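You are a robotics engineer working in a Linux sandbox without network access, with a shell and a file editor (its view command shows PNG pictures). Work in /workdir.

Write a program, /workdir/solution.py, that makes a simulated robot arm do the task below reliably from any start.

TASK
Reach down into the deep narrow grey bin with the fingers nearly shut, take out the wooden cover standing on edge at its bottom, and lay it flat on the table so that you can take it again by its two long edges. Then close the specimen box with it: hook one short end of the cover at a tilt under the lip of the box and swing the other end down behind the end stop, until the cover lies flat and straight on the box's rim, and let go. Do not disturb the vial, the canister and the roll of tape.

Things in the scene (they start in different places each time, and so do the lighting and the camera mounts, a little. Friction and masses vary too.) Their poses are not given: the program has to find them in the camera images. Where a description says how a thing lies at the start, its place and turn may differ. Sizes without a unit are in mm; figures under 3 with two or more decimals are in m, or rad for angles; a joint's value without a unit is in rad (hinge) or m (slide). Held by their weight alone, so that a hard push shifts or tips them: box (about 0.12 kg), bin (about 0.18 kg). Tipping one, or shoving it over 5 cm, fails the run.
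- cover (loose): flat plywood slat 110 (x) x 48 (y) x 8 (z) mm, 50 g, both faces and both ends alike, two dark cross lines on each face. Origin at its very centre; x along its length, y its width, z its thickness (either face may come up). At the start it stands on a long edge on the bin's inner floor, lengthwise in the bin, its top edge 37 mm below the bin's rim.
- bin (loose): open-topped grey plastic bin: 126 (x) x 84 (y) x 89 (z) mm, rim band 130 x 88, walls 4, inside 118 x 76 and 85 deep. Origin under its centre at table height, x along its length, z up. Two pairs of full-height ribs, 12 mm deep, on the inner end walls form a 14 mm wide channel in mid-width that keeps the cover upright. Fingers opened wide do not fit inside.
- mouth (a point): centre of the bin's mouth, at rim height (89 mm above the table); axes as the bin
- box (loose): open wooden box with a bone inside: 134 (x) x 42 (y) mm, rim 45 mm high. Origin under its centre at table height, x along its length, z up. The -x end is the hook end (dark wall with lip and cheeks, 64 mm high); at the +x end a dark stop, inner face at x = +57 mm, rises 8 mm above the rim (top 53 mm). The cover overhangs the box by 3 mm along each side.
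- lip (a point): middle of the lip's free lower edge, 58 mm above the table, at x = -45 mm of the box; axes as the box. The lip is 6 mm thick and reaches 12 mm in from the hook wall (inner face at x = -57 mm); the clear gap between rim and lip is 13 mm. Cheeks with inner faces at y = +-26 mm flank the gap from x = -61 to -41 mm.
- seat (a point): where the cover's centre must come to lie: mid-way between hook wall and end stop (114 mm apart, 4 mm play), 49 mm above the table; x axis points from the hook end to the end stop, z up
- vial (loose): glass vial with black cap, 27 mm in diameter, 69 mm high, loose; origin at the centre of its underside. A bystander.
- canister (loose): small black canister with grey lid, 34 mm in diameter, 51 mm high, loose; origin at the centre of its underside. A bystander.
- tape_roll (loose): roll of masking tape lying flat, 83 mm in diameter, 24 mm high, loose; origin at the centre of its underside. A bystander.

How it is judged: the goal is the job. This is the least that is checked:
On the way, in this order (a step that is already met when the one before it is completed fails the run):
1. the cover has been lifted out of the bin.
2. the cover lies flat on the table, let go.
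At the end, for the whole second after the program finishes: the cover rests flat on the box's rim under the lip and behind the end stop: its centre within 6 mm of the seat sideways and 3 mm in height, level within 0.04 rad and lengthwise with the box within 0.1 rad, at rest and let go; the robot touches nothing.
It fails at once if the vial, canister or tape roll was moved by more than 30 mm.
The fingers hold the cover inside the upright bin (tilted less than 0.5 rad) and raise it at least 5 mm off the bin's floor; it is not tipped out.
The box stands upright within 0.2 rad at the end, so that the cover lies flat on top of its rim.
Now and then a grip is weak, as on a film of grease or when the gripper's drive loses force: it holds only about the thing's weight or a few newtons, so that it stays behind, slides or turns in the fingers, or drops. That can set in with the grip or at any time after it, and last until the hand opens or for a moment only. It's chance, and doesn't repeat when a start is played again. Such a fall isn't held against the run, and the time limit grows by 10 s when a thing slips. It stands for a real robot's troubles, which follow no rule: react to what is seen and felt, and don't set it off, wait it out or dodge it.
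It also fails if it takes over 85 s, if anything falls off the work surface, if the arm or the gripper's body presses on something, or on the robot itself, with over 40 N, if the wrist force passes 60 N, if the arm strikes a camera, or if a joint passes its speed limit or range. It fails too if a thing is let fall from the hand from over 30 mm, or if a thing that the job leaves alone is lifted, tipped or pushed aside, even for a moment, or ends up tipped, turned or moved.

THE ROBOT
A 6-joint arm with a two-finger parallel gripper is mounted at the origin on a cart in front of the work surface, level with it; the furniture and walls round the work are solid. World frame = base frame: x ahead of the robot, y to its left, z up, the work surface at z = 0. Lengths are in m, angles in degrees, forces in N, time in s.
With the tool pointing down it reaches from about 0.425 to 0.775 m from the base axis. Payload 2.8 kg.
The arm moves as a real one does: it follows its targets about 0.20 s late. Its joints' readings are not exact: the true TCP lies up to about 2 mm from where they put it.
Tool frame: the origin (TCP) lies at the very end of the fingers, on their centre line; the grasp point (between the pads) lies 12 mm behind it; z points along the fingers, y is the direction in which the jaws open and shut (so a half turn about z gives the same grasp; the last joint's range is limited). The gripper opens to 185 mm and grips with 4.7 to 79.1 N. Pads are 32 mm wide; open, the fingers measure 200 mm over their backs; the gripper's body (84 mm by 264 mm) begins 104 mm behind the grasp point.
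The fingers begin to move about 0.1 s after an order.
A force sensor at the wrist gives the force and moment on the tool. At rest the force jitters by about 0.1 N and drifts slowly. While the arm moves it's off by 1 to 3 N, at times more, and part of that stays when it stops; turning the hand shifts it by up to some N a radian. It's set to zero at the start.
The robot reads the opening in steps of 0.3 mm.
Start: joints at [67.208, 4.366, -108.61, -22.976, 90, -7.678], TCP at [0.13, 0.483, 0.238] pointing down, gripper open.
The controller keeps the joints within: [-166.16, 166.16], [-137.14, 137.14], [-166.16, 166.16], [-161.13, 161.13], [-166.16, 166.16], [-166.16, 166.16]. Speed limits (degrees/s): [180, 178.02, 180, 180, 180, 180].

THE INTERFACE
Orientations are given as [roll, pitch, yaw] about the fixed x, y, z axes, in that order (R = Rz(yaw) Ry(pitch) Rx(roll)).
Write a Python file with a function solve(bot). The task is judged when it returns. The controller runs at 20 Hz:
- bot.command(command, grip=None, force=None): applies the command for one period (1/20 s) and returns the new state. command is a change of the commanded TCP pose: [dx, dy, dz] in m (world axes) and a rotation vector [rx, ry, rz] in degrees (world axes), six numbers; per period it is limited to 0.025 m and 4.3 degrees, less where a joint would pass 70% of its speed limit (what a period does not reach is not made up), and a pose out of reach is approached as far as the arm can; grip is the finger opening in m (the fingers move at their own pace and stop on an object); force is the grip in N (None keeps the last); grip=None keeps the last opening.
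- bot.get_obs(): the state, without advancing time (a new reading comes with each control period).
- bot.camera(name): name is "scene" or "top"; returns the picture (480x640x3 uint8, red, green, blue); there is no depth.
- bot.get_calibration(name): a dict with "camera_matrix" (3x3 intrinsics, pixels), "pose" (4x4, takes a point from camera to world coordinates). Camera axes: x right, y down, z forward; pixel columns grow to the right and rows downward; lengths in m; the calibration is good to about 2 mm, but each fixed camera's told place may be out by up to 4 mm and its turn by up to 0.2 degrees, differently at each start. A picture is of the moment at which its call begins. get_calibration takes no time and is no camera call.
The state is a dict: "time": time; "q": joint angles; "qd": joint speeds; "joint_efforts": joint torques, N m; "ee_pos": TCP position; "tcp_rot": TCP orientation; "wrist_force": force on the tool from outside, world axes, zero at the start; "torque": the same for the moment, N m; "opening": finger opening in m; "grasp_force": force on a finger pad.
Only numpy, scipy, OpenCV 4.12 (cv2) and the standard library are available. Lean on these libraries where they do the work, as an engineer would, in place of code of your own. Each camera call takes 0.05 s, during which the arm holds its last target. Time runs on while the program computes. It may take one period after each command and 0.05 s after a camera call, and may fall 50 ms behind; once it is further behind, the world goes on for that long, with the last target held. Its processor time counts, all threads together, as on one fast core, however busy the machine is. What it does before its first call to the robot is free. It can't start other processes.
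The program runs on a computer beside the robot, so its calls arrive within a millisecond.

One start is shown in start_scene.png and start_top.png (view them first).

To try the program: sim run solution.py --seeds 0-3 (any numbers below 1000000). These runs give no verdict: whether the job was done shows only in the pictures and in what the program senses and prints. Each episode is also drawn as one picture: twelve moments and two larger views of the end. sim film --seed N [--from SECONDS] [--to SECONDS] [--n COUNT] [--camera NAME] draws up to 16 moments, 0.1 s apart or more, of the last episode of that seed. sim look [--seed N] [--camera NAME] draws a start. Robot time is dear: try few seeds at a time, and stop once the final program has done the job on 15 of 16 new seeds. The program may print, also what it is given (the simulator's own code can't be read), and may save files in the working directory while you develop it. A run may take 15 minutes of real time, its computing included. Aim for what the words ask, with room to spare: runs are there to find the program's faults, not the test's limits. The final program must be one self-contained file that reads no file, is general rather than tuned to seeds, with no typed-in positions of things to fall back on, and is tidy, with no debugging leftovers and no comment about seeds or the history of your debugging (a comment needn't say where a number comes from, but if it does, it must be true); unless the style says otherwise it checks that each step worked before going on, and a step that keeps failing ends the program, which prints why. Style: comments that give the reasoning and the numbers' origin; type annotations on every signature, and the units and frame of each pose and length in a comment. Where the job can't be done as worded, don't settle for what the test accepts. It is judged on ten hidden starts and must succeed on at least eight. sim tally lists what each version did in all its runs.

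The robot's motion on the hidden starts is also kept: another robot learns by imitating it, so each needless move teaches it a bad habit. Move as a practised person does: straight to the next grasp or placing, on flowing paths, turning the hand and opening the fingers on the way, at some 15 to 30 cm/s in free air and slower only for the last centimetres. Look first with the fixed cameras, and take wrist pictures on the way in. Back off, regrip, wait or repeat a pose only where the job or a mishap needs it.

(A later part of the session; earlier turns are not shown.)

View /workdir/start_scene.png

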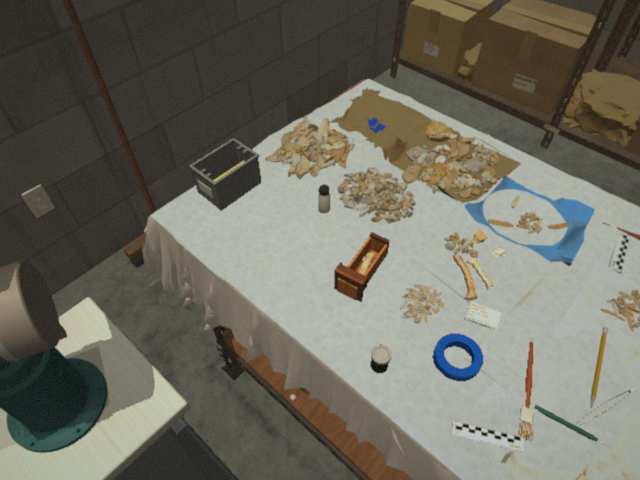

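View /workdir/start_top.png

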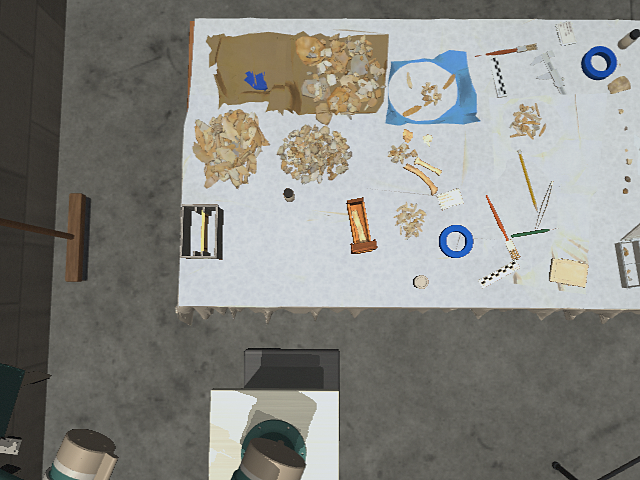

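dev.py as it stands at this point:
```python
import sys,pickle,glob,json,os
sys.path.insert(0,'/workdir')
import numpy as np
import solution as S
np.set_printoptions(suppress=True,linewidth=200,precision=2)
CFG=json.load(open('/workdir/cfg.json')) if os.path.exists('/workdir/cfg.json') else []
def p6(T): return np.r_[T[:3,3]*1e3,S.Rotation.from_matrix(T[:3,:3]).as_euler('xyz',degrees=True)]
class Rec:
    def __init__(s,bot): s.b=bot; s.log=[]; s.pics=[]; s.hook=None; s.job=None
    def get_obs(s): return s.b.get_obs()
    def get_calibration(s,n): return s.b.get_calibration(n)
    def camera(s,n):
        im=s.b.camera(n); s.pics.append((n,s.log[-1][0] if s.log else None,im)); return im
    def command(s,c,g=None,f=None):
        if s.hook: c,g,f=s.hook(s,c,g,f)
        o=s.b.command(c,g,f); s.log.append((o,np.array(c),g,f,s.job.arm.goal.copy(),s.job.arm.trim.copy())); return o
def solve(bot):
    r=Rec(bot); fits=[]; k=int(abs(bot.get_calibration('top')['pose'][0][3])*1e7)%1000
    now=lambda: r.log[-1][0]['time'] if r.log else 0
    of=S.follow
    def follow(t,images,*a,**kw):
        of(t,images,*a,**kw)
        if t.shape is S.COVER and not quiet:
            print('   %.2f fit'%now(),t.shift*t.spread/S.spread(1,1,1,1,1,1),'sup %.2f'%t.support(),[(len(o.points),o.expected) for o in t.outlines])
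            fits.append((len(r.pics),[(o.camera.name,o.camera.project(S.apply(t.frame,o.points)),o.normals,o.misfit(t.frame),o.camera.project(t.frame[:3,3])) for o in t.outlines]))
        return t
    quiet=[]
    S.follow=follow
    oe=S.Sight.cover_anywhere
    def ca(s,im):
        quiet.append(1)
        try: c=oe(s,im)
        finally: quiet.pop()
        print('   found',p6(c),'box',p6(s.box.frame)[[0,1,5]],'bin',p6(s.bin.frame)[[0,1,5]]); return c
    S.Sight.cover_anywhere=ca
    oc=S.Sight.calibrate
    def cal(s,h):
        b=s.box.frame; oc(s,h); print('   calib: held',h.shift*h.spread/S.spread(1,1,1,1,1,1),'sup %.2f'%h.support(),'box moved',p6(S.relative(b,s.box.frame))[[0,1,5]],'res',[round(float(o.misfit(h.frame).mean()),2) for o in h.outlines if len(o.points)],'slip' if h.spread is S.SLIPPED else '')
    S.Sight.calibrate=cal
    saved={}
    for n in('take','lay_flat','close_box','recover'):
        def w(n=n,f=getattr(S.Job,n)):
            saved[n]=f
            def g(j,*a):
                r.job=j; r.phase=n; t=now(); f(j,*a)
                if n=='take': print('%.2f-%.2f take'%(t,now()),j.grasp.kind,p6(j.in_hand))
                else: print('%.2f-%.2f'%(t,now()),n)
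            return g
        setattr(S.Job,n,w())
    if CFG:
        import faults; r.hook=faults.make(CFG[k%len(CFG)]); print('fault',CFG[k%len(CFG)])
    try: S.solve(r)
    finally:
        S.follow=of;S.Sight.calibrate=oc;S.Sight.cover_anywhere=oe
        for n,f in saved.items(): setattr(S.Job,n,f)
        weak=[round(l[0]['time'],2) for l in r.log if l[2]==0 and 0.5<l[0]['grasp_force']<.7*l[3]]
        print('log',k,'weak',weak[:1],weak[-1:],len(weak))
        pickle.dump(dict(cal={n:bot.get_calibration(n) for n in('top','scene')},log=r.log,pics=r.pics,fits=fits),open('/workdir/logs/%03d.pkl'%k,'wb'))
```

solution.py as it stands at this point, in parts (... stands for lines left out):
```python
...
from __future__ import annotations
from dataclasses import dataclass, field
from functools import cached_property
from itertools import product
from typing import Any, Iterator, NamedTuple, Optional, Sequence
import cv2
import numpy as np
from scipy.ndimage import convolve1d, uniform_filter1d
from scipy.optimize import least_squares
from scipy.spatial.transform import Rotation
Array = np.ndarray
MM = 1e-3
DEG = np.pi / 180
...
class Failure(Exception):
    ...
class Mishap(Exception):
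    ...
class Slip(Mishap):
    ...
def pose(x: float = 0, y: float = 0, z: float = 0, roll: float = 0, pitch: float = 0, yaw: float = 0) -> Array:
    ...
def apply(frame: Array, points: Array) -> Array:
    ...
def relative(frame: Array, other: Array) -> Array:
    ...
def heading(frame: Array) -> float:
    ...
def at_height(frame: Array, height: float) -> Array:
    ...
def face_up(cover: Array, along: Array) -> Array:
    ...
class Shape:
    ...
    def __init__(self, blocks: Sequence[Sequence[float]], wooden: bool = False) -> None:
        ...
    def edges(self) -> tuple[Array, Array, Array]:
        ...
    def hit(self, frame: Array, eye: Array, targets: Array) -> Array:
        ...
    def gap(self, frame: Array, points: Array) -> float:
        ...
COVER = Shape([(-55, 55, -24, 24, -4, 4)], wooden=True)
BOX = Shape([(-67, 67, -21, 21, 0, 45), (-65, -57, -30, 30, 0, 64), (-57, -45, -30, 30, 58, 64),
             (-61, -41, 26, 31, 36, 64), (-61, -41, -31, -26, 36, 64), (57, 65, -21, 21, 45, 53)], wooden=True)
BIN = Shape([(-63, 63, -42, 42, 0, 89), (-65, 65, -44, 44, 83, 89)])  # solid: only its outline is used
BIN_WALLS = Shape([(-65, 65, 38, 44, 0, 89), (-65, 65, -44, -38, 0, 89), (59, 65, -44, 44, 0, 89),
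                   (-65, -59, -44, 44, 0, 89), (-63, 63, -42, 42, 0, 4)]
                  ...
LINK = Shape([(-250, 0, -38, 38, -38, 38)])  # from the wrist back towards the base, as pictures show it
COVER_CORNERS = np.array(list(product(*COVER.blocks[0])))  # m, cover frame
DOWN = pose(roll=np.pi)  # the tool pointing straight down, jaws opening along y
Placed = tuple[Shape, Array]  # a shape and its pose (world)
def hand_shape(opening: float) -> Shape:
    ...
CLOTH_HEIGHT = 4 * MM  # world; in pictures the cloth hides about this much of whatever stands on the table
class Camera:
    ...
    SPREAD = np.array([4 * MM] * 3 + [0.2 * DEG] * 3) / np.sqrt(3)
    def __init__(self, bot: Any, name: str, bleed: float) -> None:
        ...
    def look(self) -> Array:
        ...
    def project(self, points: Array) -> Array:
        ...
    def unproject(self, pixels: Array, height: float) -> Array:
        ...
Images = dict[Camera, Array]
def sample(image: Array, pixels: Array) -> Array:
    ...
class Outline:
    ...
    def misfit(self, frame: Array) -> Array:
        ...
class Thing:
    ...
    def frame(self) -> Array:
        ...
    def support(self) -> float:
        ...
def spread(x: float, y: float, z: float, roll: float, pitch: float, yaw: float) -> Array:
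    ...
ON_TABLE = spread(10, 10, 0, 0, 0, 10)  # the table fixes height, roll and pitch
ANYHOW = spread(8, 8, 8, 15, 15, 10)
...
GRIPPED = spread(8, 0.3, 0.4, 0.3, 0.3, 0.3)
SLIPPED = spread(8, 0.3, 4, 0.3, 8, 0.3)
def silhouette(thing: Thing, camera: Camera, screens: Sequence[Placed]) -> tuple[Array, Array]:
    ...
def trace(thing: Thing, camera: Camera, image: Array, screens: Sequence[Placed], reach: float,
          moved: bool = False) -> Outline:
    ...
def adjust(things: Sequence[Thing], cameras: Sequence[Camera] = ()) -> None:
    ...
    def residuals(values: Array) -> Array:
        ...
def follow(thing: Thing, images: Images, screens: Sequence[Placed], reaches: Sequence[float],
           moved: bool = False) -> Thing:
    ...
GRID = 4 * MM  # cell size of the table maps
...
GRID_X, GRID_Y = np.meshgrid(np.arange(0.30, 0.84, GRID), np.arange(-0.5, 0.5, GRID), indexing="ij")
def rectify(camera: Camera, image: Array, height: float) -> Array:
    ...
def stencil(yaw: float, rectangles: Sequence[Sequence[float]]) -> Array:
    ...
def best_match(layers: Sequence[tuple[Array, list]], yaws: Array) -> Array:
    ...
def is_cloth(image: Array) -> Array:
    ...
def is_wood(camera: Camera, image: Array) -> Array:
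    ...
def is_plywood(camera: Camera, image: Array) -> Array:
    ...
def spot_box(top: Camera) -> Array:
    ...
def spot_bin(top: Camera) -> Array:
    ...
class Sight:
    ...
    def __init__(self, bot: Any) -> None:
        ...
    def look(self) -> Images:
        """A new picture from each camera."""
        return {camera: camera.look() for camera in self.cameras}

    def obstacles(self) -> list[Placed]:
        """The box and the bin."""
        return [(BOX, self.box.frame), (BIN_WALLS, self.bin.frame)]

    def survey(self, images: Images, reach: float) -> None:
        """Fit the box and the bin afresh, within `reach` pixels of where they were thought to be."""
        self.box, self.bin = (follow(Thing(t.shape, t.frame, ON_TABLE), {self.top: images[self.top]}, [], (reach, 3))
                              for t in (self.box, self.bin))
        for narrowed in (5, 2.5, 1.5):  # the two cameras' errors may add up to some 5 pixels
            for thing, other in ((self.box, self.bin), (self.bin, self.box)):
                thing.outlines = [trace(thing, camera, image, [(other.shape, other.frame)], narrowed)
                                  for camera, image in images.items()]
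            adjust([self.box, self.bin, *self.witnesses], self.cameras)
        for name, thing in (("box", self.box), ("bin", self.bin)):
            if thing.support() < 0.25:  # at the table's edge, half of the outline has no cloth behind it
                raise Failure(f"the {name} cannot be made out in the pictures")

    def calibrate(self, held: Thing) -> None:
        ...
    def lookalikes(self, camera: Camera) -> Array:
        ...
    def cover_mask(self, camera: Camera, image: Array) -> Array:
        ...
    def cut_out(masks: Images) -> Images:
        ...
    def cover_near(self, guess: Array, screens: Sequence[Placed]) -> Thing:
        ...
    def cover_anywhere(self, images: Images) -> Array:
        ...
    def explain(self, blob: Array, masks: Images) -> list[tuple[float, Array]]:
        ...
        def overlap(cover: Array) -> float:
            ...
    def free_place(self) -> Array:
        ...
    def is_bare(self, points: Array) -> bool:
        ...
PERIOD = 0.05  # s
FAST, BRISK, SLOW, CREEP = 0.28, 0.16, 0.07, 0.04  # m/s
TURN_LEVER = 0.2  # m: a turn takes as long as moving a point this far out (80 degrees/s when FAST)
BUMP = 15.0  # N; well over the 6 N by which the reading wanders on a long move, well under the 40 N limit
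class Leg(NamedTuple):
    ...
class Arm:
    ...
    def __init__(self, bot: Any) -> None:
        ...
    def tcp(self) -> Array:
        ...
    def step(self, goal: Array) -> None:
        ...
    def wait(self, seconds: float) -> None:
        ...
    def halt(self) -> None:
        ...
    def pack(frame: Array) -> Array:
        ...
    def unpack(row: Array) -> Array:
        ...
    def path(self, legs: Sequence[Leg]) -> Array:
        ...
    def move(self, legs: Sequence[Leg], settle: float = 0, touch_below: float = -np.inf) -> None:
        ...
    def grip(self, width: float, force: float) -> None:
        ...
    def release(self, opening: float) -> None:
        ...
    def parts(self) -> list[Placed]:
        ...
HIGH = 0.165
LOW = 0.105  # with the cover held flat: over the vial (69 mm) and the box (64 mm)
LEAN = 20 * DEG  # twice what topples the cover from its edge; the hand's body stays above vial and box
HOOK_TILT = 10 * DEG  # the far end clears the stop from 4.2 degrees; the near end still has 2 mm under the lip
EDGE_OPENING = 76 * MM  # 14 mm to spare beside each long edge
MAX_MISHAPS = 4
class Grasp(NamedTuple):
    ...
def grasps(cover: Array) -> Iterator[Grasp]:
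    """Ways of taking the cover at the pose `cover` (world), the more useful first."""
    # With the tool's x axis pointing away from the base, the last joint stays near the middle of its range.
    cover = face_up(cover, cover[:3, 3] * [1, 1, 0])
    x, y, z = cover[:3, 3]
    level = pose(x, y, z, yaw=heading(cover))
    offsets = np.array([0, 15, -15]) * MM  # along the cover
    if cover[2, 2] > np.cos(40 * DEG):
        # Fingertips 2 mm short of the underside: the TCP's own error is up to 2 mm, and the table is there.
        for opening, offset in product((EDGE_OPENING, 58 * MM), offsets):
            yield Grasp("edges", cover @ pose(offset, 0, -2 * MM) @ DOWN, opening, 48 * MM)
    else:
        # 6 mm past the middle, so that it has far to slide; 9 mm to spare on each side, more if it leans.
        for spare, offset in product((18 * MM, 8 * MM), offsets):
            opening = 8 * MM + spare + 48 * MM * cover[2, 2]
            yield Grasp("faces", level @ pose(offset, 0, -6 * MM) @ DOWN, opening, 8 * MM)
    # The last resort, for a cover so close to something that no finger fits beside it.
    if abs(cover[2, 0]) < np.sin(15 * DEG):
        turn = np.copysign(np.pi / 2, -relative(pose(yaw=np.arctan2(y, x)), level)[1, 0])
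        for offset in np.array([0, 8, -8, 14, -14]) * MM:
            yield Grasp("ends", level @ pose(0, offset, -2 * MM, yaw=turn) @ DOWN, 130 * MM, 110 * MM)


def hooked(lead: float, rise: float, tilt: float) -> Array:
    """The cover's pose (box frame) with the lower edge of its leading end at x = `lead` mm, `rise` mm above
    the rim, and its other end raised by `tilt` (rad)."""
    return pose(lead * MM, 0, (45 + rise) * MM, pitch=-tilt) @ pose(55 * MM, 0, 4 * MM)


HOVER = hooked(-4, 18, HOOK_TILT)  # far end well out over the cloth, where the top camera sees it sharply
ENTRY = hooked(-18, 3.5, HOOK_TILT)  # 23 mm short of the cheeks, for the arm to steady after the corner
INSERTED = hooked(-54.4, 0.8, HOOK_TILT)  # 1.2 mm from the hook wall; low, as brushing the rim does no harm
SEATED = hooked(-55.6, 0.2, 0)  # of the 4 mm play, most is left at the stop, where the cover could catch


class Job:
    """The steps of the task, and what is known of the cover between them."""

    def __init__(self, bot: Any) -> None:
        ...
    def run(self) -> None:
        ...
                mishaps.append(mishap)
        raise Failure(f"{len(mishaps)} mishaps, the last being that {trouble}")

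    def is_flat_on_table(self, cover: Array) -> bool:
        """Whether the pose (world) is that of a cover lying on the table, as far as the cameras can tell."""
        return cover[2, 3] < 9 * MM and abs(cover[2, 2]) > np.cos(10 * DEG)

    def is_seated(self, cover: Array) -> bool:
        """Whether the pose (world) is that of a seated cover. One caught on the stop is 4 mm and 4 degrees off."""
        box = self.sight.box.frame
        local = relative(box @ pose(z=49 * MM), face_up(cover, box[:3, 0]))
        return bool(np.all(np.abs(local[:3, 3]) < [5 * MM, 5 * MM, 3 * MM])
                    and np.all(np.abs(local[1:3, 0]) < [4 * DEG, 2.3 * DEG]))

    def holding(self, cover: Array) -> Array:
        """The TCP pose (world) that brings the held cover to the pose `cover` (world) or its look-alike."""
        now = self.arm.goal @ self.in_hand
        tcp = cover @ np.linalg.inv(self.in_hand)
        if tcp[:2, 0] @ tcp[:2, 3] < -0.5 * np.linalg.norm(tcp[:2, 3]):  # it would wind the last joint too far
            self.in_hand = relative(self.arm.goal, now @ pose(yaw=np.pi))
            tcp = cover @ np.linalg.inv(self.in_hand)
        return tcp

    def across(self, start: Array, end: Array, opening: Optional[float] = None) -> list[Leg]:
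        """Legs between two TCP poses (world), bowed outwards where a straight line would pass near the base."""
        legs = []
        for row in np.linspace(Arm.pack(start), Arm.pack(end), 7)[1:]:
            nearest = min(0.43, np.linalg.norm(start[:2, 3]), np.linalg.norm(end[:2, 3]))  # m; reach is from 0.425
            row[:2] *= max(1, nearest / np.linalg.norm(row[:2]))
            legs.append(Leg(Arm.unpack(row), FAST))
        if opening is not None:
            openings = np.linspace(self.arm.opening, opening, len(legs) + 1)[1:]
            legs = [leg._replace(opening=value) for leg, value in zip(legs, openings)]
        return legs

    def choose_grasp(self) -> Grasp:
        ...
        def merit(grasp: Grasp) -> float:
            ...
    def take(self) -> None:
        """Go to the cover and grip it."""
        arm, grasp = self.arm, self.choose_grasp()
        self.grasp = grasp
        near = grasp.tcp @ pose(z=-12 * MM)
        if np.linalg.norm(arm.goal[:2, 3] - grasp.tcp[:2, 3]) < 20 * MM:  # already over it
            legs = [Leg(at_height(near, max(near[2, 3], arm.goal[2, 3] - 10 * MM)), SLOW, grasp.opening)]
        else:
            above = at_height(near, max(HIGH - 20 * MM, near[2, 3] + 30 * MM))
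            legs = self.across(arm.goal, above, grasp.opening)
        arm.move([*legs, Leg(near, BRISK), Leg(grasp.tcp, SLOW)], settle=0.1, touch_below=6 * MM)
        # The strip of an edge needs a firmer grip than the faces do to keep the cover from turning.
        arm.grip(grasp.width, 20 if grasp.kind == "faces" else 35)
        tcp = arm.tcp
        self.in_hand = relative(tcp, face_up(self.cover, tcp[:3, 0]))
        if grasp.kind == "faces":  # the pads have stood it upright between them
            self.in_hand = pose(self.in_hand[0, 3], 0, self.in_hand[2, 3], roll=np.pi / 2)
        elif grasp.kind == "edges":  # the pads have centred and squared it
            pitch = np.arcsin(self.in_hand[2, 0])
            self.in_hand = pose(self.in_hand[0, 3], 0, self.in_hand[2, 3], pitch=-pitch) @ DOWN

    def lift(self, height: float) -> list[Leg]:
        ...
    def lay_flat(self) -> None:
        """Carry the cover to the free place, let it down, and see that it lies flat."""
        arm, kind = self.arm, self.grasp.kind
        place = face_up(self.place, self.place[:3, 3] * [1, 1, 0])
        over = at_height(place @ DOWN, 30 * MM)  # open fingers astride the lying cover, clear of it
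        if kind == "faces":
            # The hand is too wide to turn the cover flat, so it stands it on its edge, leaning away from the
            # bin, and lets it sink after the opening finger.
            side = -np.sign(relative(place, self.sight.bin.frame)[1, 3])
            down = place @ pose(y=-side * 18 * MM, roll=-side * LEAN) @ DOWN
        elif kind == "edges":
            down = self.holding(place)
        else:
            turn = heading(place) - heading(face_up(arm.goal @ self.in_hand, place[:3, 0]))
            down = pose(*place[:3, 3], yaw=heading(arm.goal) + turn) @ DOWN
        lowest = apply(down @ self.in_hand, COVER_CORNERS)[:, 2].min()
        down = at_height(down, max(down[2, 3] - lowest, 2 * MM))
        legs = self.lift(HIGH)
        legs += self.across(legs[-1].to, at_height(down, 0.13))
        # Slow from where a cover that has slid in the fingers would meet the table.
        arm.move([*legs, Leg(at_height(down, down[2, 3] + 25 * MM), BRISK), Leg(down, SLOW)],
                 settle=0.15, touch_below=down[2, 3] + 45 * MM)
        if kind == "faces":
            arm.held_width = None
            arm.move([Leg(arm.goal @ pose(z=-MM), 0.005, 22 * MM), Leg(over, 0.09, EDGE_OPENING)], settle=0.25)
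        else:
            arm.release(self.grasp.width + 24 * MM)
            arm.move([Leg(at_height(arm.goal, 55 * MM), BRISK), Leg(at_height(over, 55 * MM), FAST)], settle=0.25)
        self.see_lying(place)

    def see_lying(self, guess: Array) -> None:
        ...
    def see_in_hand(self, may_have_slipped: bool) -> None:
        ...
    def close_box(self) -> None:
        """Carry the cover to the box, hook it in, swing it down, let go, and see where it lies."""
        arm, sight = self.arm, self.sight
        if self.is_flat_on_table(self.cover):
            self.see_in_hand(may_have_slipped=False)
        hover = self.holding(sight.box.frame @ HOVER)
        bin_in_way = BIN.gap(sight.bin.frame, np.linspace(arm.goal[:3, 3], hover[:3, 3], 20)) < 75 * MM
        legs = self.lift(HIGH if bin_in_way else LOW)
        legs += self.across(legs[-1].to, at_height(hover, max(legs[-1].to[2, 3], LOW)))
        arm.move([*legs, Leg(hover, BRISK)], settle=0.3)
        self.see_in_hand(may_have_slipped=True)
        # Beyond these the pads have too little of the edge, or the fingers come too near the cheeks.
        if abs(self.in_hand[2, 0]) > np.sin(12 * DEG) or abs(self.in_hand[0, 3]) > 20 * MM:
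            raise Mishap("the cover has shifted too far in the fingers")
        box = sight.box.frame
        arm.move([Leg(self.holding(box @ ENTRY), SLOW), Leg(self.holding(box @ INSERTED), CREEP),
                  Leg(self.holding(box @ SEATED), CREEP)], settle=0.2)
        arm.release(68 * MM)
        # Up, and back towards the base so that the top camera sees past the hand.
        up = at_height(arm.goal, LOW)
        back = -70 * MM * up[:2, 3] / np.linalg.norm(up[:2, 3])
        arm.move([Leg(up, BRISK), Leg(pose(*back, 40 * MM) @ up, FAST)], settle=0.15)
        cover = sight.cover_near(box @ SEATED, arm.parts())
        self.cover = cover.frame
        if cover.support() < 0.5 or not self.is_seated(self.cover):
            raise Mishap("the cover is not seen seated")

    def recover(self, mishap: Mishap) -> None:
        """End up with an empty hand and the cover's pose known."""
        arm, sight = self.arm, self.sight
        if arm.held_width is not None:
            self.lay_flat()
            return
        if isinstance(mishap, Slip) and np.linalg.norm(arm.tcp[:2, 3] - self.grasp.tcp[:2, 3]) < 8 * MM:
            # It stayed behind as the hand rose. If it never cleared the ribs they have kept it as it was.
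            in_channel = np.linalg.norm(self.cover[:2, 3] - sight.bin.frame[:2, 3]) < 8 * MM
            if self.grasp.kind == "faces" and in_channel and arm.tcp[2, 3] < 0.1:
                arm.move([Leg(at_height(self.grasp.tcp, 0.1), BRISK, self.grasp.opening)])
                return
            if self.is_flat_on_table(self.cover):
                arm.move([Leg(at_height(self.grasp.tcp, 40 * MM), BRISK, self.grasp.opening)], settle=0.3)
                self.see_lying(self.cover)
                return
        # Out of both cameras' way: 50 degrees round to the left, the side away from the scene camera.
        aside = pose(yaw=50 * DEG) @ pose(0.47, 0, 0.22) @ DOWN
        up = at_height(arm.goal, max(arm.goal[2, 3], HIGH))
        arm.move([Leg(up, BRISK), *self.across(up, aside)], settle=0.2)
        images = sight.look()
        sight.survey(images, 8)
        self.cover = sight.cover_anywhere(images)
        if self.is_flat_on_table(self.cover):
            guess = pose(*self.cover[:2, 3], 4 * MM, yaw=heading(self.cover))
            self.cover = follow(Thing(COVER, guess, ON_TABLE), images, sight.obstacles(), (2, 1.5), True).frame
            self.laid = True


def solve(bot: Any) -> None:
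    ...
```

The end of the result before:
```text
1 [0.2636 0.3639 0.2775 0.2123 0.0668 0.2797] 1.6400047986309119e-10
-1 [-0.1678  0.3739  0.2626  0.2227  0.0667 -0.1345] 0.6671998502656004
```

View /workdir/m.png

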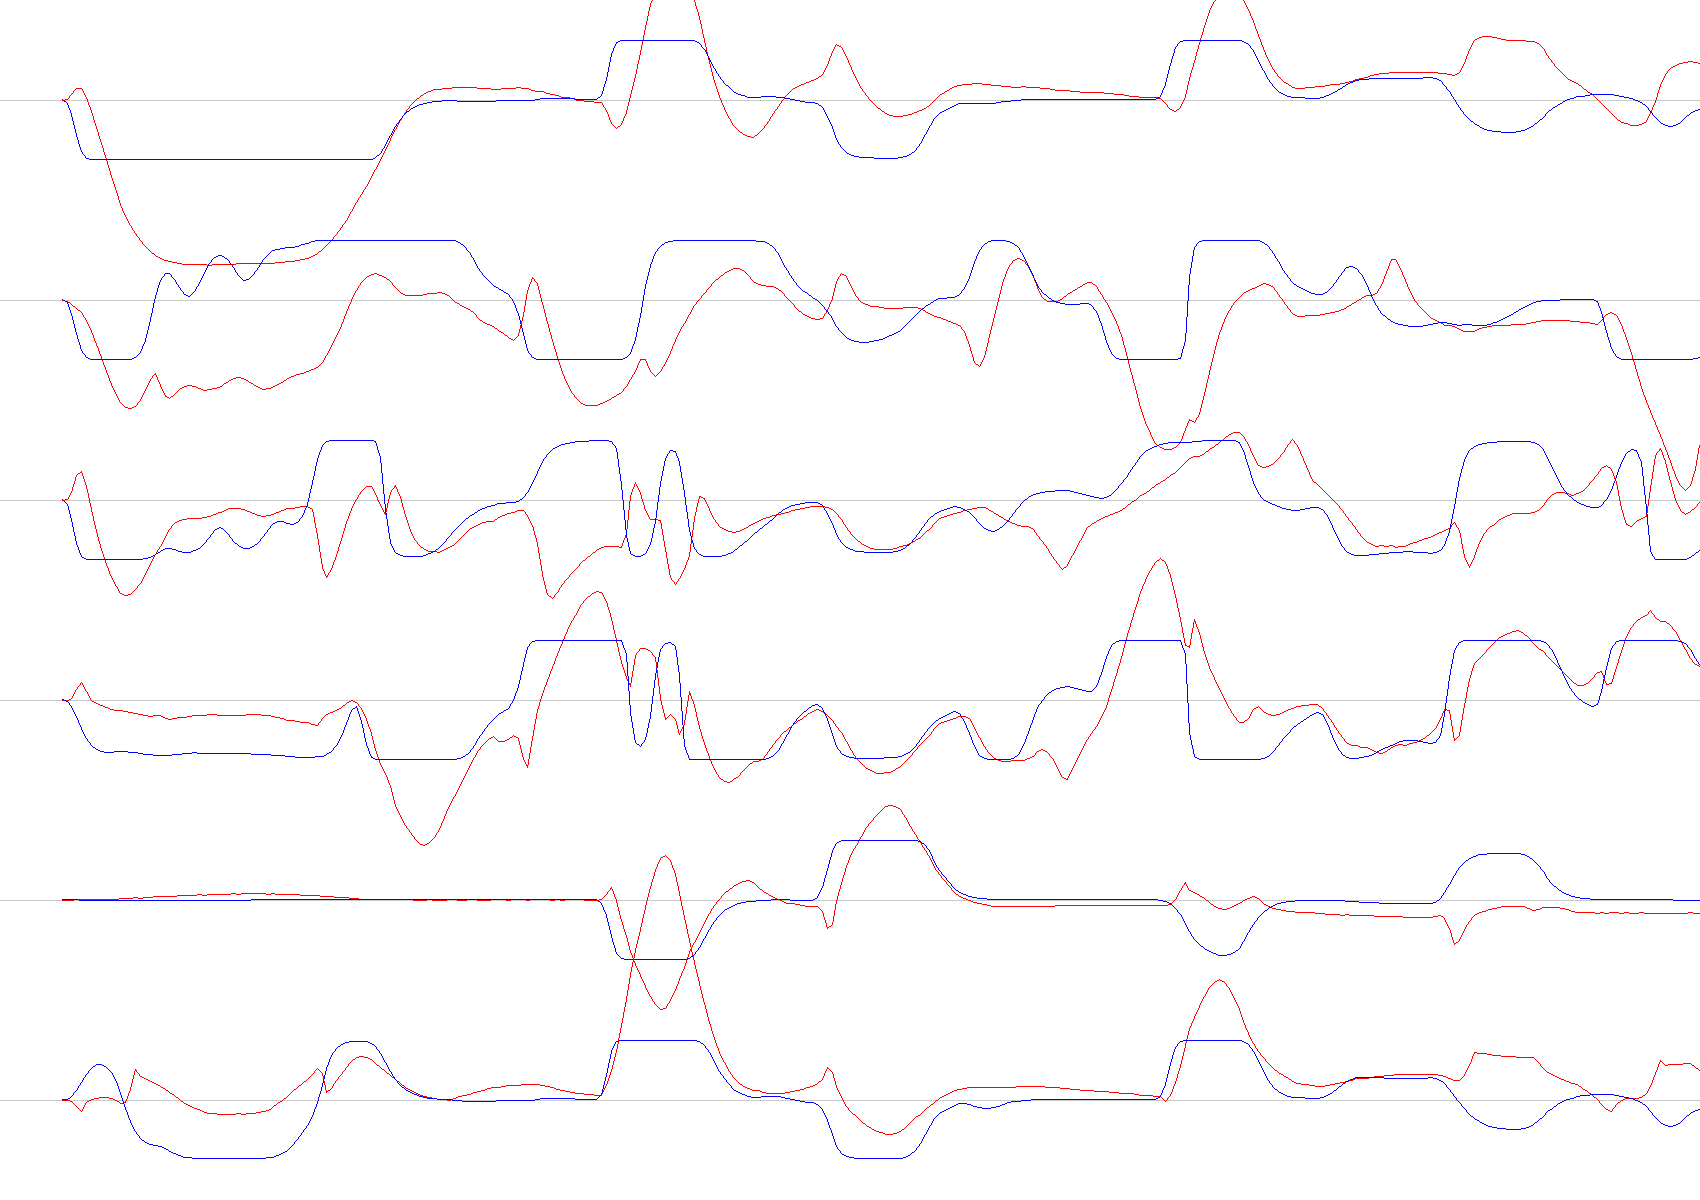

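```bash
cd /workdir; cat > crit.py <<'E'
from solution import *
import pickle,glob,sys
np.set_printoptions(suppress=True,linewidth=200,precision=1)
for f in sorted(glob.glob('logs/*.pkl')):
    L=pickle.load(open(f,'rb'))['log']
    idx=[i for i in range(1,len(L)) if L[i][2] is not None and abs(L[i][2]-.068)<1e-9 and L[i-1][2]==0]
    if not idx: continue
    i=idx[-1]; G=L[i][4]; H=pose(0,0,-.0025)@DOWN
    box=G@H@np.linalg.inv(SEATED); rows=[]
    for l in L[i-60:i+5]:
        c=relative(box,pose(*l[0]['ee_pos'],*(l[0]['tcp_rot']*DEG))@H); lead=apply(c,np.array([-.055,0,-.004]))*1e3; far=apply(c,np.array([.055,0,-.004]))*1e3
        rows.append([*lead,*far,l[0]['wrist_force'][2]-L[i-55][0]['wrist_force'][2]])
    r=np.array(rows); a=np.argmax(r[:,0]<-39.6); b=np.argmax(r[:,0]<-43.6); c=np.argmax((r[:,5]<53.5)&(r[:,0]<-45))
    print(f[5:8],'cheek y',r[a-1:a+2,1],'lip rise %.1f'%(r[b,2]-45),'min rise %.1f'%(r[:,2].min()-45),'deepest %.1f'%r[:,0].min(),'max|y| %.1f'%np.abs(r[a:,1]).max(),'far x at stop %.1f'%r[c,3],'end',r[-3,[0,1,2,5]],'Fz',r[:,6].max().round(1))
E
python3 crit.py
```

```text
085 cheek y [-0.  -0.1 -0.2] lip rise 1.9 min rise -0.3 deepest -57.3 max|y| 1.3 far x at stop 52.6 end [-54.    1.3  45.5  45.7] Fz 2.6
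177 cheek y [0.2 0.3 0.3] lip rise 2.0 min rise -0.8 deepest -58.2 max|y| 1.0 far x at stop 52.2 end [-53.4  -0.9  45.9  46.2] Fz 1.3
395 cheek y [-0.1 -0.2 -0.3] lip rise 1.8 min rise -0.5 deepest -57.3 max|y| 1.2 far x at stop 52.7 end [-53.9   1.2  45.6  45.8] Fz 2.9
564 cheek y [0.  0.1 0.2] lip rise 2.1 min rise -0.4 deepest -58.1 max|y| 0.7 far x at stop 52.4 end [-53.5  -0.7  45.6  45.9] Fz 1.5
```

```bash
cd /workdir; python3 - <<'E'
s=open('solution.py').read()
def rep(a,b):
    global s
    assert s.count(a)>=1,a
    s=s.replace(a,b)
def between(a,b,new):
    global s
    i=s.index(a); j=s.index(b,i); s=s[:i]+new+s[j:]
between('INSERTED = ','class Job','''# The hook wall is at x = -57 mm. Joint friction carries the cover about 3 mm further in as the swing begins,
# so it is left that short. It goes in low, since brushing the rim does no harm and meeting the lip does.
INSERTED = hooked(-53.2, 1, HOOK_TILT)
SEATED = hooked(-56, 0, 0)  # of the 4 mm play, most is left at the stop, where the cover could catch


''')
between('''        # 6 mm past the middle''','    # The last resort','''        # The jaws square to the faces, the fingers as near upright as that allows.
        jaws = cover[:3, 2] * np.copysign(1, cover[:3, 2] @ (level @ DOWN)[:3, 1])
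        fingers = jaws * jaws[2] - [0, 0, 1]
        fingers /= np.linalg.norm(fingers)
        square = pose(x, y, z)
        square[:3, :3] = np.column_stack([np.cross(jaws, fingers), jaws, fingers])
        # For choice 6 mm past the middle, so that it has far to slide, with 9 mm to spare on each side.
        for (depth, opening), offset in product(((6 * MM, 26 * MM), (-12 * MM, 20 * MM)), offsets):
            yield Grasp("faces", square @ pose(offset, 0, depth), opening, 8 * MM)
''')
between('    def is_seated','    def across','''    def is_seated(self, cover: Array) -> bool:
        """Whether the pose (world) is that of a cover down on the rim between hook wall and stop."""
        box = self.sight.box.frame
        ends = apply(relative(box, face_up(cover, box[:3, 0])), np.array([[-55, 0, 0], [55, 0, 0]]) * MM)
        # An end caught on the stop is 8 mm too high and one on the lip 19 mm, so half the former decides.
        # Lengthwise the test is loose, since the box may have been nudged since it was last measured.
        return bool(np.all(np.abs(ends / MM - [[-55, 0, 49], [55, 0, 49]]) < [7, 5, 4]))

    def holding(self, cover: Array) -> Array:
        """The TCP pose (world) that brings the held cover to the pose `cover` (world)."""
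        return cover @ np.linalg.inv(self.in_hand)

''')
between('''        tcp = arm.tcp
        self.in_hand = relative(tcp, face_up''','    def lift','''        self.in_hand = relative(arm.tcp, face_up(self.cover, arm.tcp[:3, 0]))
        if grasp.kind != "ends":  # the pads have centred and squared it
            self.in_hand = pose(self.in_hand[0, 3], 0, self.in_hand[2, 3], np.pi / (1 + (grasp.kind == "faces")),
                                pitch=-np.arcsin(self.in_hand[2, 0]))

''')
rep('np.pi / (1 + (grasp.kind == "faces")),\n                                pitch=-np.arcsin(self.in_hand[2, 0]))','roll, pitch)')
rep('''centred and squared it
''','''centred and squared it
            roll, pitch = np.pi / 2 if grasp.kind == "faces" else np.pi, -np.arcsin(self.in_hand[2, 0])
''')
rep("20 if grasp.kind","15 if grasp.kind")
between('''        if kind == "faces":
            # The hand is too wide''','        lowest =','''        if kind == "ends":
            turn = heading(place) - heading(face_up(arm.goal @ self.in_hand, place[:3, 0]))
            down = pose(*place[:3, 3], yaw=heading(arm.goal) + turn) @ DOWN
        else:
            # The hand is too wide to turn a cover held by its faces flat. It stands it on its edge, to one side
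            # of the place and leaning away from the bin, and lets it sink after the opening finger.
            side = -np.sign(relative(place, self.sight.bin.frame)[1, 3]) if kind == "faces" else 0
            levelling = pose(pitch=np.clip(np.arcsin(self.in_hand[2, 0]), -35 * DEG, 35 * DEG))
            down = place @ pose(y=-side * 18 * MM, roll=-side * LEAN) @ DOWN @ levelling
''')
rep("down[2, 3] + 25 * MM), BRISK)","down[2, 3] + 30 * MM), BRISK)")
rep("touch_below=down[2, 3] + 45 * MM","touch_below=down[2, 3] + 55 * MM")
rep('''            arm.move([Leg(at_height(arm.goal, 55 * MM), BRISK), Leg(at_height(over, 55 * MM), FAST)], settle=0.25)
''','''            height = LOW if kind == "ends" else over[2, 3]  # from the ends, the hand has a quarter turn to make
            arm.move([Leg(at_height(arm.goal, height), BRISK), Leg(at_height(over, height), FAST, EDGE_OPENING)],
                     settle=0.25)
''')
rep('''        hover = self.holding(sight.box.frame @ HOVER)
''','''        hover = self.holding(sight.box.frame @ HOVER)
        if hover[:2, 0] @ hover[:2, 3] < 0:  # the cover's ends are alike: spare the last joint half a turn
            self.in_hand = self.in_hand @ pose(yaw=np.pi)
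            hover = self.holding(sight.box.frame @ HOVER)
''')
rep('''        if arm.held_width is not None:
            self.lay_flat()
''','''        if isinstance(mishap, Slip):
            arm.wait(0.4)  # for the fingers to finish closing
            if arm.state["opening"] > 5 * MM:  # they have caught it again, on edge and hanging low
                self.grasp = self.grasp._replace(kind="faces")
                self.in_hand, arm.held_width = pose(z=15 * MM, roll=np.pi / 2), 8 * MM
        if arm.held_width is not None:
            self.lay_flat()
''')
rep('''        self.cover = sight.cover_anywhere(images)
''','''        self.cover = sight.cover_anywhere(images)
        sight.survey(images, 2, [(COVER, self.cover)])  # again, without the outlines that are really the cover's
''')
rep("def survey(self, images: Images, reach: float)","def survey(self, images: Images, reach: float, screens: Sequence[Placed] = ())")
rep('''        self.box, self.bin = (follow(Thing(t.shape, t.frame, ON_TABLE), {self.top: images[self.top]}, [], (reach, 3))
                              for t in (self.box, self.bin))''','''        above = {self.top: images[self.top]}
        self.box, self.bin = (follow(Thing(thing.shape, thing.frame, ON_TABLE), above, screens, (reach, 2.5))
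                              for thing in (self.box, self.bin))''')
rep("[(other.shape, other.frame)], narrowed","[(other.shape, other.frame), *screens], narrowed")
open('solution.py','w').write(s)
s=open('dev.py').read()
rep("if CFG:\n        import faults; r.hook=faults.make(CFG[k%len(CFG)]); print('fault',CFG[k%len(CFG)])","if str(k) in CFG:\n        import faults; r.hook=faults.make(CFG[str(k)]); print('fault',CFG[str(k)])")
open('dev.py','w').write(s)
E
cat > faults.py <<'E'
"""Development only: provoke mishaps by opening the fingers for a moment, or by spoiling the box's pose."""
import numpy as np, solution as S
def make(specs):
    specs=[dict(s) for s in specs]; st=dict(left=0,w=0)
    def hook(r,c,g,f):
        j=r.job; a=j.arm
        if st['left']>0:
            st['left']-=1; return c,st['w'],f
        if specs and r.phase==specs[0]['phase'] and a.held_width:
            s=specs[0]; p=a.state['ee_pos']; d=np.linalg.norm(p[:2]-j.grasp.tcp[:2,3])
            lead=S.apply(S.relative(j.sight.box.frame,a.tcp@j.in_hand),np.array([-.055,0,0]))
            if eval(s['when'],dict(z=p[2],d=d,lead=lead,n=len(j.sight.witnesses),abs=abs)):
                specs.pop(0); print('   inject at %.2f'%a.state['time'])
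                if 'box' in s:
                    dx,dy=s['box']; b=j.sight.box; b.guess=b.guess@S.pose(dx,dy)
                    oc=j.sight.calibrate
                    def once(h):
                        oc(h); j.sight.box.guess=j.sight.box.guess@S.pose(dx,dy); del j.sight.calibrate
                    b.guess=b.guess@S.pose(-dx,-dy); j.sight.calibrate=once
                else:
                    st['left']=s.get('n',5)-1; st['w']=a.held_width+s.get('w',.003); return c,st['w'],f
        return c,g,f
    return hook
E
cat > cfg.json <<'E'
{"564":[{"phase":"lay_flat","when":"z>0.04","n":8},{"phase":"close_box","when":"z>0.008"}],
 "395":[{"phase":"lay_flat","when":"d>0.005 and z>0.12"}],
 "177":[{"phase":"lay_flat","when":"z>0.11","n":1,"w":0.001},{"phase":"close_box","when":"abs(lead[1])<0.004 and z<0.085"}],
 "85":[{"phase":"close_box","when":"z>0.05","box":[0.006,0]}]}
E
sim run dev.py --seeds 2-5
```

```text
seed 2: ran (38.41 s, 1.41 s of it while the program computed)
  peaks (forces smoothed over 0.04 s; joint_speed as a share of its limit): {'wrist_N': 16.55, 'joint_speed': 0.26}
  printed:
    fault [{'phase': 'lay_flat', 'when': 'z>0.04', 'n': 8}, {'phase': 'close_box', 'when': 'z>0.008'}]
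    0.00-5.10 take faces [-0.29  0.   -5.28 90.   -0.26  0.  ]
       inject at 5.65
    6.2 s: the cover slipped out of the fingers
       found [ 477.47 -209.12   31.39   88.81   -0.64  158.65] box [491.47 148.81 -18.8 ] bin [ 481.32 -213.54  -21.24]
    6.25-9.35 recover
    9.35-13.47 take faces [-0.06  0.   -5.19 90.   -0.89  0.  ]
    17.0 s: the hand met something
       found [493.03  29.29   5.21  -1.21  -0.16 160.86] box [491.25 148.57 -18.82] bin [ 478.06 -207.68  -21.4 ]
       19.87 fit [ 0.25 -0.53  0.    0.    0.    0.36] sup 0.99 [(125, 127), (108, 108)]
    17.02-19.87 recover
    19.87-23.41 take edges [  0.09   0.    -1.42 180.    -0.21   0.  ]
       23.51 fit [0.14 3.45 0.47 0.   0.33 0.02] sup 0.98 [(10, 10), (43, 44)]
       calib: held [-0.13  0.07  0.1   0.02  0.03 -0.04] sup 0.98 box moved [-0.4  -3.48 -0.04] res [0.08, -0.06] 
       inject at 24.06
    24.5 s: the cover slipped out of the fingers
       found [489.22  29.25   4.16  -5.01  -0.37 160.79] box [489.85 145.32 -18.84] bin [ 476.72 -210.59  -21.42]
       27.16 fit [ 0.48 -0.65  0.    0.    0.   -0.1 ] sup 0.99 [(127, 127), (108, 108)]
    24.51-27.16 recover
    27.16-30.75 take edges [  0.01   0.    -1.39 180.    -0.19   0.  ]
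       30.85 fit [-0.27  0.1   0.74  0.01 -0.57 -0.02] sup 0.96 [(12, 12), (42, 44)]
       calib: held [-0.54  0.04  0.07  0.02  0.02 -0.03] sup 0.96 box moved [-0.36  0.03 -0.02] res [0.05, -0.06] 
       32.95 fit [ 0.1   0.4  -0.21 -0.02 -0.84  0.01] sup 0.97 [(43, 44), (44, 45)]
       calib: held [ 0.22  0.05 -0.   -0.07 -0.12  0.14] sup 0.98 box moved [ 0.07 -0.13  0.  ] res [-0.04, 0.09] 
       36.95 fit [ 2.7  -0.85  0.27  1.66 -0.56 -0.62] sup 0.93 [(72, 73), (74, 74)]
    30.75-36.95 close_box
    The cover is seated on the box.
    log 564 weak [5.0] [13.37] 2
seed 3: ran (20.82 s, 0.77 s of it while the program computed)
  peaks (forces smoothed over 0.04 s; joint_speed as a share of its limit): {'wrist_N': 9.36, 'joint_speed': 0.58}
  printed:
    fault [{'phase': 'lay_flat', 'when': 'd>0.005 and z>0.12'}]
    0.00-4.07 take faces [-0.21  0.   -5.3  90.   -0.23  0.  ]
       inject at 5.32
    5.8 s: the cover slipped out of the fingers
       found [472.63  30.     8.06  -6.55   0.52   9.02] box [ 507.65 -154.4     3.75] bin [509.35 122.46 -23.09]
       8.57 fit [ 0.28  0.77  0.    0.    0.   -0.21] sup 0.99 [(125, 126), (107, 107)]
    5.77-8.57 recover
    8.57-12.07 take edges [  0.07   0.    -1.27 180.    -0.22   0.  ]
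       12.17 fit [-0.37 -0.49 -0.04 -0.   -0.65 -0.03] sup 0.96 [(32, 34), (56, 58)]
       calib: held [-0.44 -0.01 -0.06 -0.02 -0.03  0.01] sup 0.96 box moved [ 0.02  0.33 -0.  ] res [0.07, 0.11] 
       15.37 fit [ 1.77  0.65 -0.06 -0.01 -1.04  0.16] sup 0.97 [(48, 48), (23, 23)]
       calib: held [ 1.62  0.08  0.01 -0.   -0.    0.19] sup 0.96 box moved [-0.31 -0.29 -0.03] res [0.01, 0.14] 
       19.42 fit [ 1.32  0.76  0.53 -0.66 -2.07 -0.52] sup 0.92 [(85, 88), (63, 63)]
    12.07-19.42 close_box
    The cover is seated on the box.
    log 395 weak [] [] 0
seed 4: ran (12.52 s, 0.67 s of it while the program computed)
  peaks (forces smoothed over 0.04 s; joint_speed as a share of its limit): {'wrist_N': 26.31, 'joint_speed': 0.3}
  printed:
    fault [{'phase': 'lay_flat', 'when': 'z>0.11', 'n': 1, 'w': 0.001}, {'phase': 'close_box', 'when': 'abs(lead[1])<0.004 and z<0.085'}]
    0.00-5.07 take faces [-0.27  0.   -5.22 90.   -0.26  0.  ]
       inject at 6.07
    7.9 s: the hand met something
    Giving up: the cover is nowhere to be seen within reach.
    log 177 weak [] [] 0
seed 5: ran (27.95 s, 0.45 s of it while the program computed)
  peaks (forces smoothed over 0.04 s; joint_speed as a share of its limit): {'wrist_N': 16.71, 'joint_speed': 0.36}
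  printed:
    fault [{'phase': 'close_box', 'when': 'z>0.05', 'box': [0.006, 0]}]
    0.00-4.00 take faces [-0.15  0.   -5.27 90.   -0.21  0.  ]
       8.55 fit [ 3.65  4.18  0.    0.    0.   -0.66] sup 1.00 [(2, 2), (64, 64)]
    4.00-8.55 lay_flat
    8.55-9.80 take edges [  0.88   0.    -2.29 180.    -0.19   0.  ]
       9.90 fit [-0.54  0.38  0.1   0.    0.44  0.04] sup 0.98 [(19, 19), (46, 47)]
       calib: held [-0.73  0.02  0.05  0.01  0.02  0.01] sup 0.98 box moved [-0.33 -0.44 -0.02] res [-0.07, -0.06] 
    10.4 s: the cover slipped out of the fingers
       11.50 fit [-1.89  0.08  0.    0.    0.    0.14] sup 1.00 [(20, 20), (84, 84)]
    10.45-11.50 recover
    11.50-12.80 take edges [  0.34   0.    -1.84 180.    -0.11   0.  ]
       12.90 fit [ 0.31 -0.94  1.38 -0.01 -0.18 -0.05] sup 0.93 [(22, 22), (44, 47)]
       calib: held [ 0.27 -0.06  0.05  0.    0.01 -0.04] sup 0.96 box moved [-0.07  0.22  0.02] res [-0.16, 0.02] 
       inject at 13.75
       15.50 fit [ 0.84  0.44 -0.21  0.   -0.02  0.05] sup 0.90 [(39, 40), (14, 19)]
       calib: held [0.89 0.07 0.02 0.01 0.01 0.06] sup 0.90 box moved [ 0.1  -0.18 -0.01] res [0.02, 0.05] 
    17.9 s: the hand met something
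    18.1 s: the hand met something
       21.20 fit [ 10.21 -15.07   0.     0.     0.     0.35] sup 0.50 [(20, 30), (38, 78)]
    18.15-21.20 lay_flat
    18.15-21.20 recover
    21.20-22.60 take edges [ -0.94   0.    -1.85 180.    -0.28   0.  ]
       22.70 fit [ 0.09  1.17  1.18 -0.    1.67 -0.  ] sup 0.34 [(0, 2), (17, 48)]
    22.7 s: the cover is not where it should be in the hand
       26.55 fit [-0.68  1.18  0.    0.    0.   -0.43] sup 0.33 [(12, 21), (18, 67)]
    26.6 s: the cover is not lying flat where it should be
    Giving up: 5 mishaps, the last being that the cover is not lying flat where it should be.
    log 85 weak [10.05] [10.35] 7
seed 2 drawn, picture: /workdir/pics/film_25_2.png
seed 3 drawn, picture: /workdir/pics/film_25_3.png
seed 4 drawn, picture: /workdir/pics/film_25_4.png
seed 5 drawn, picture: /workdir/pics/film_25_5.png
4 run
```

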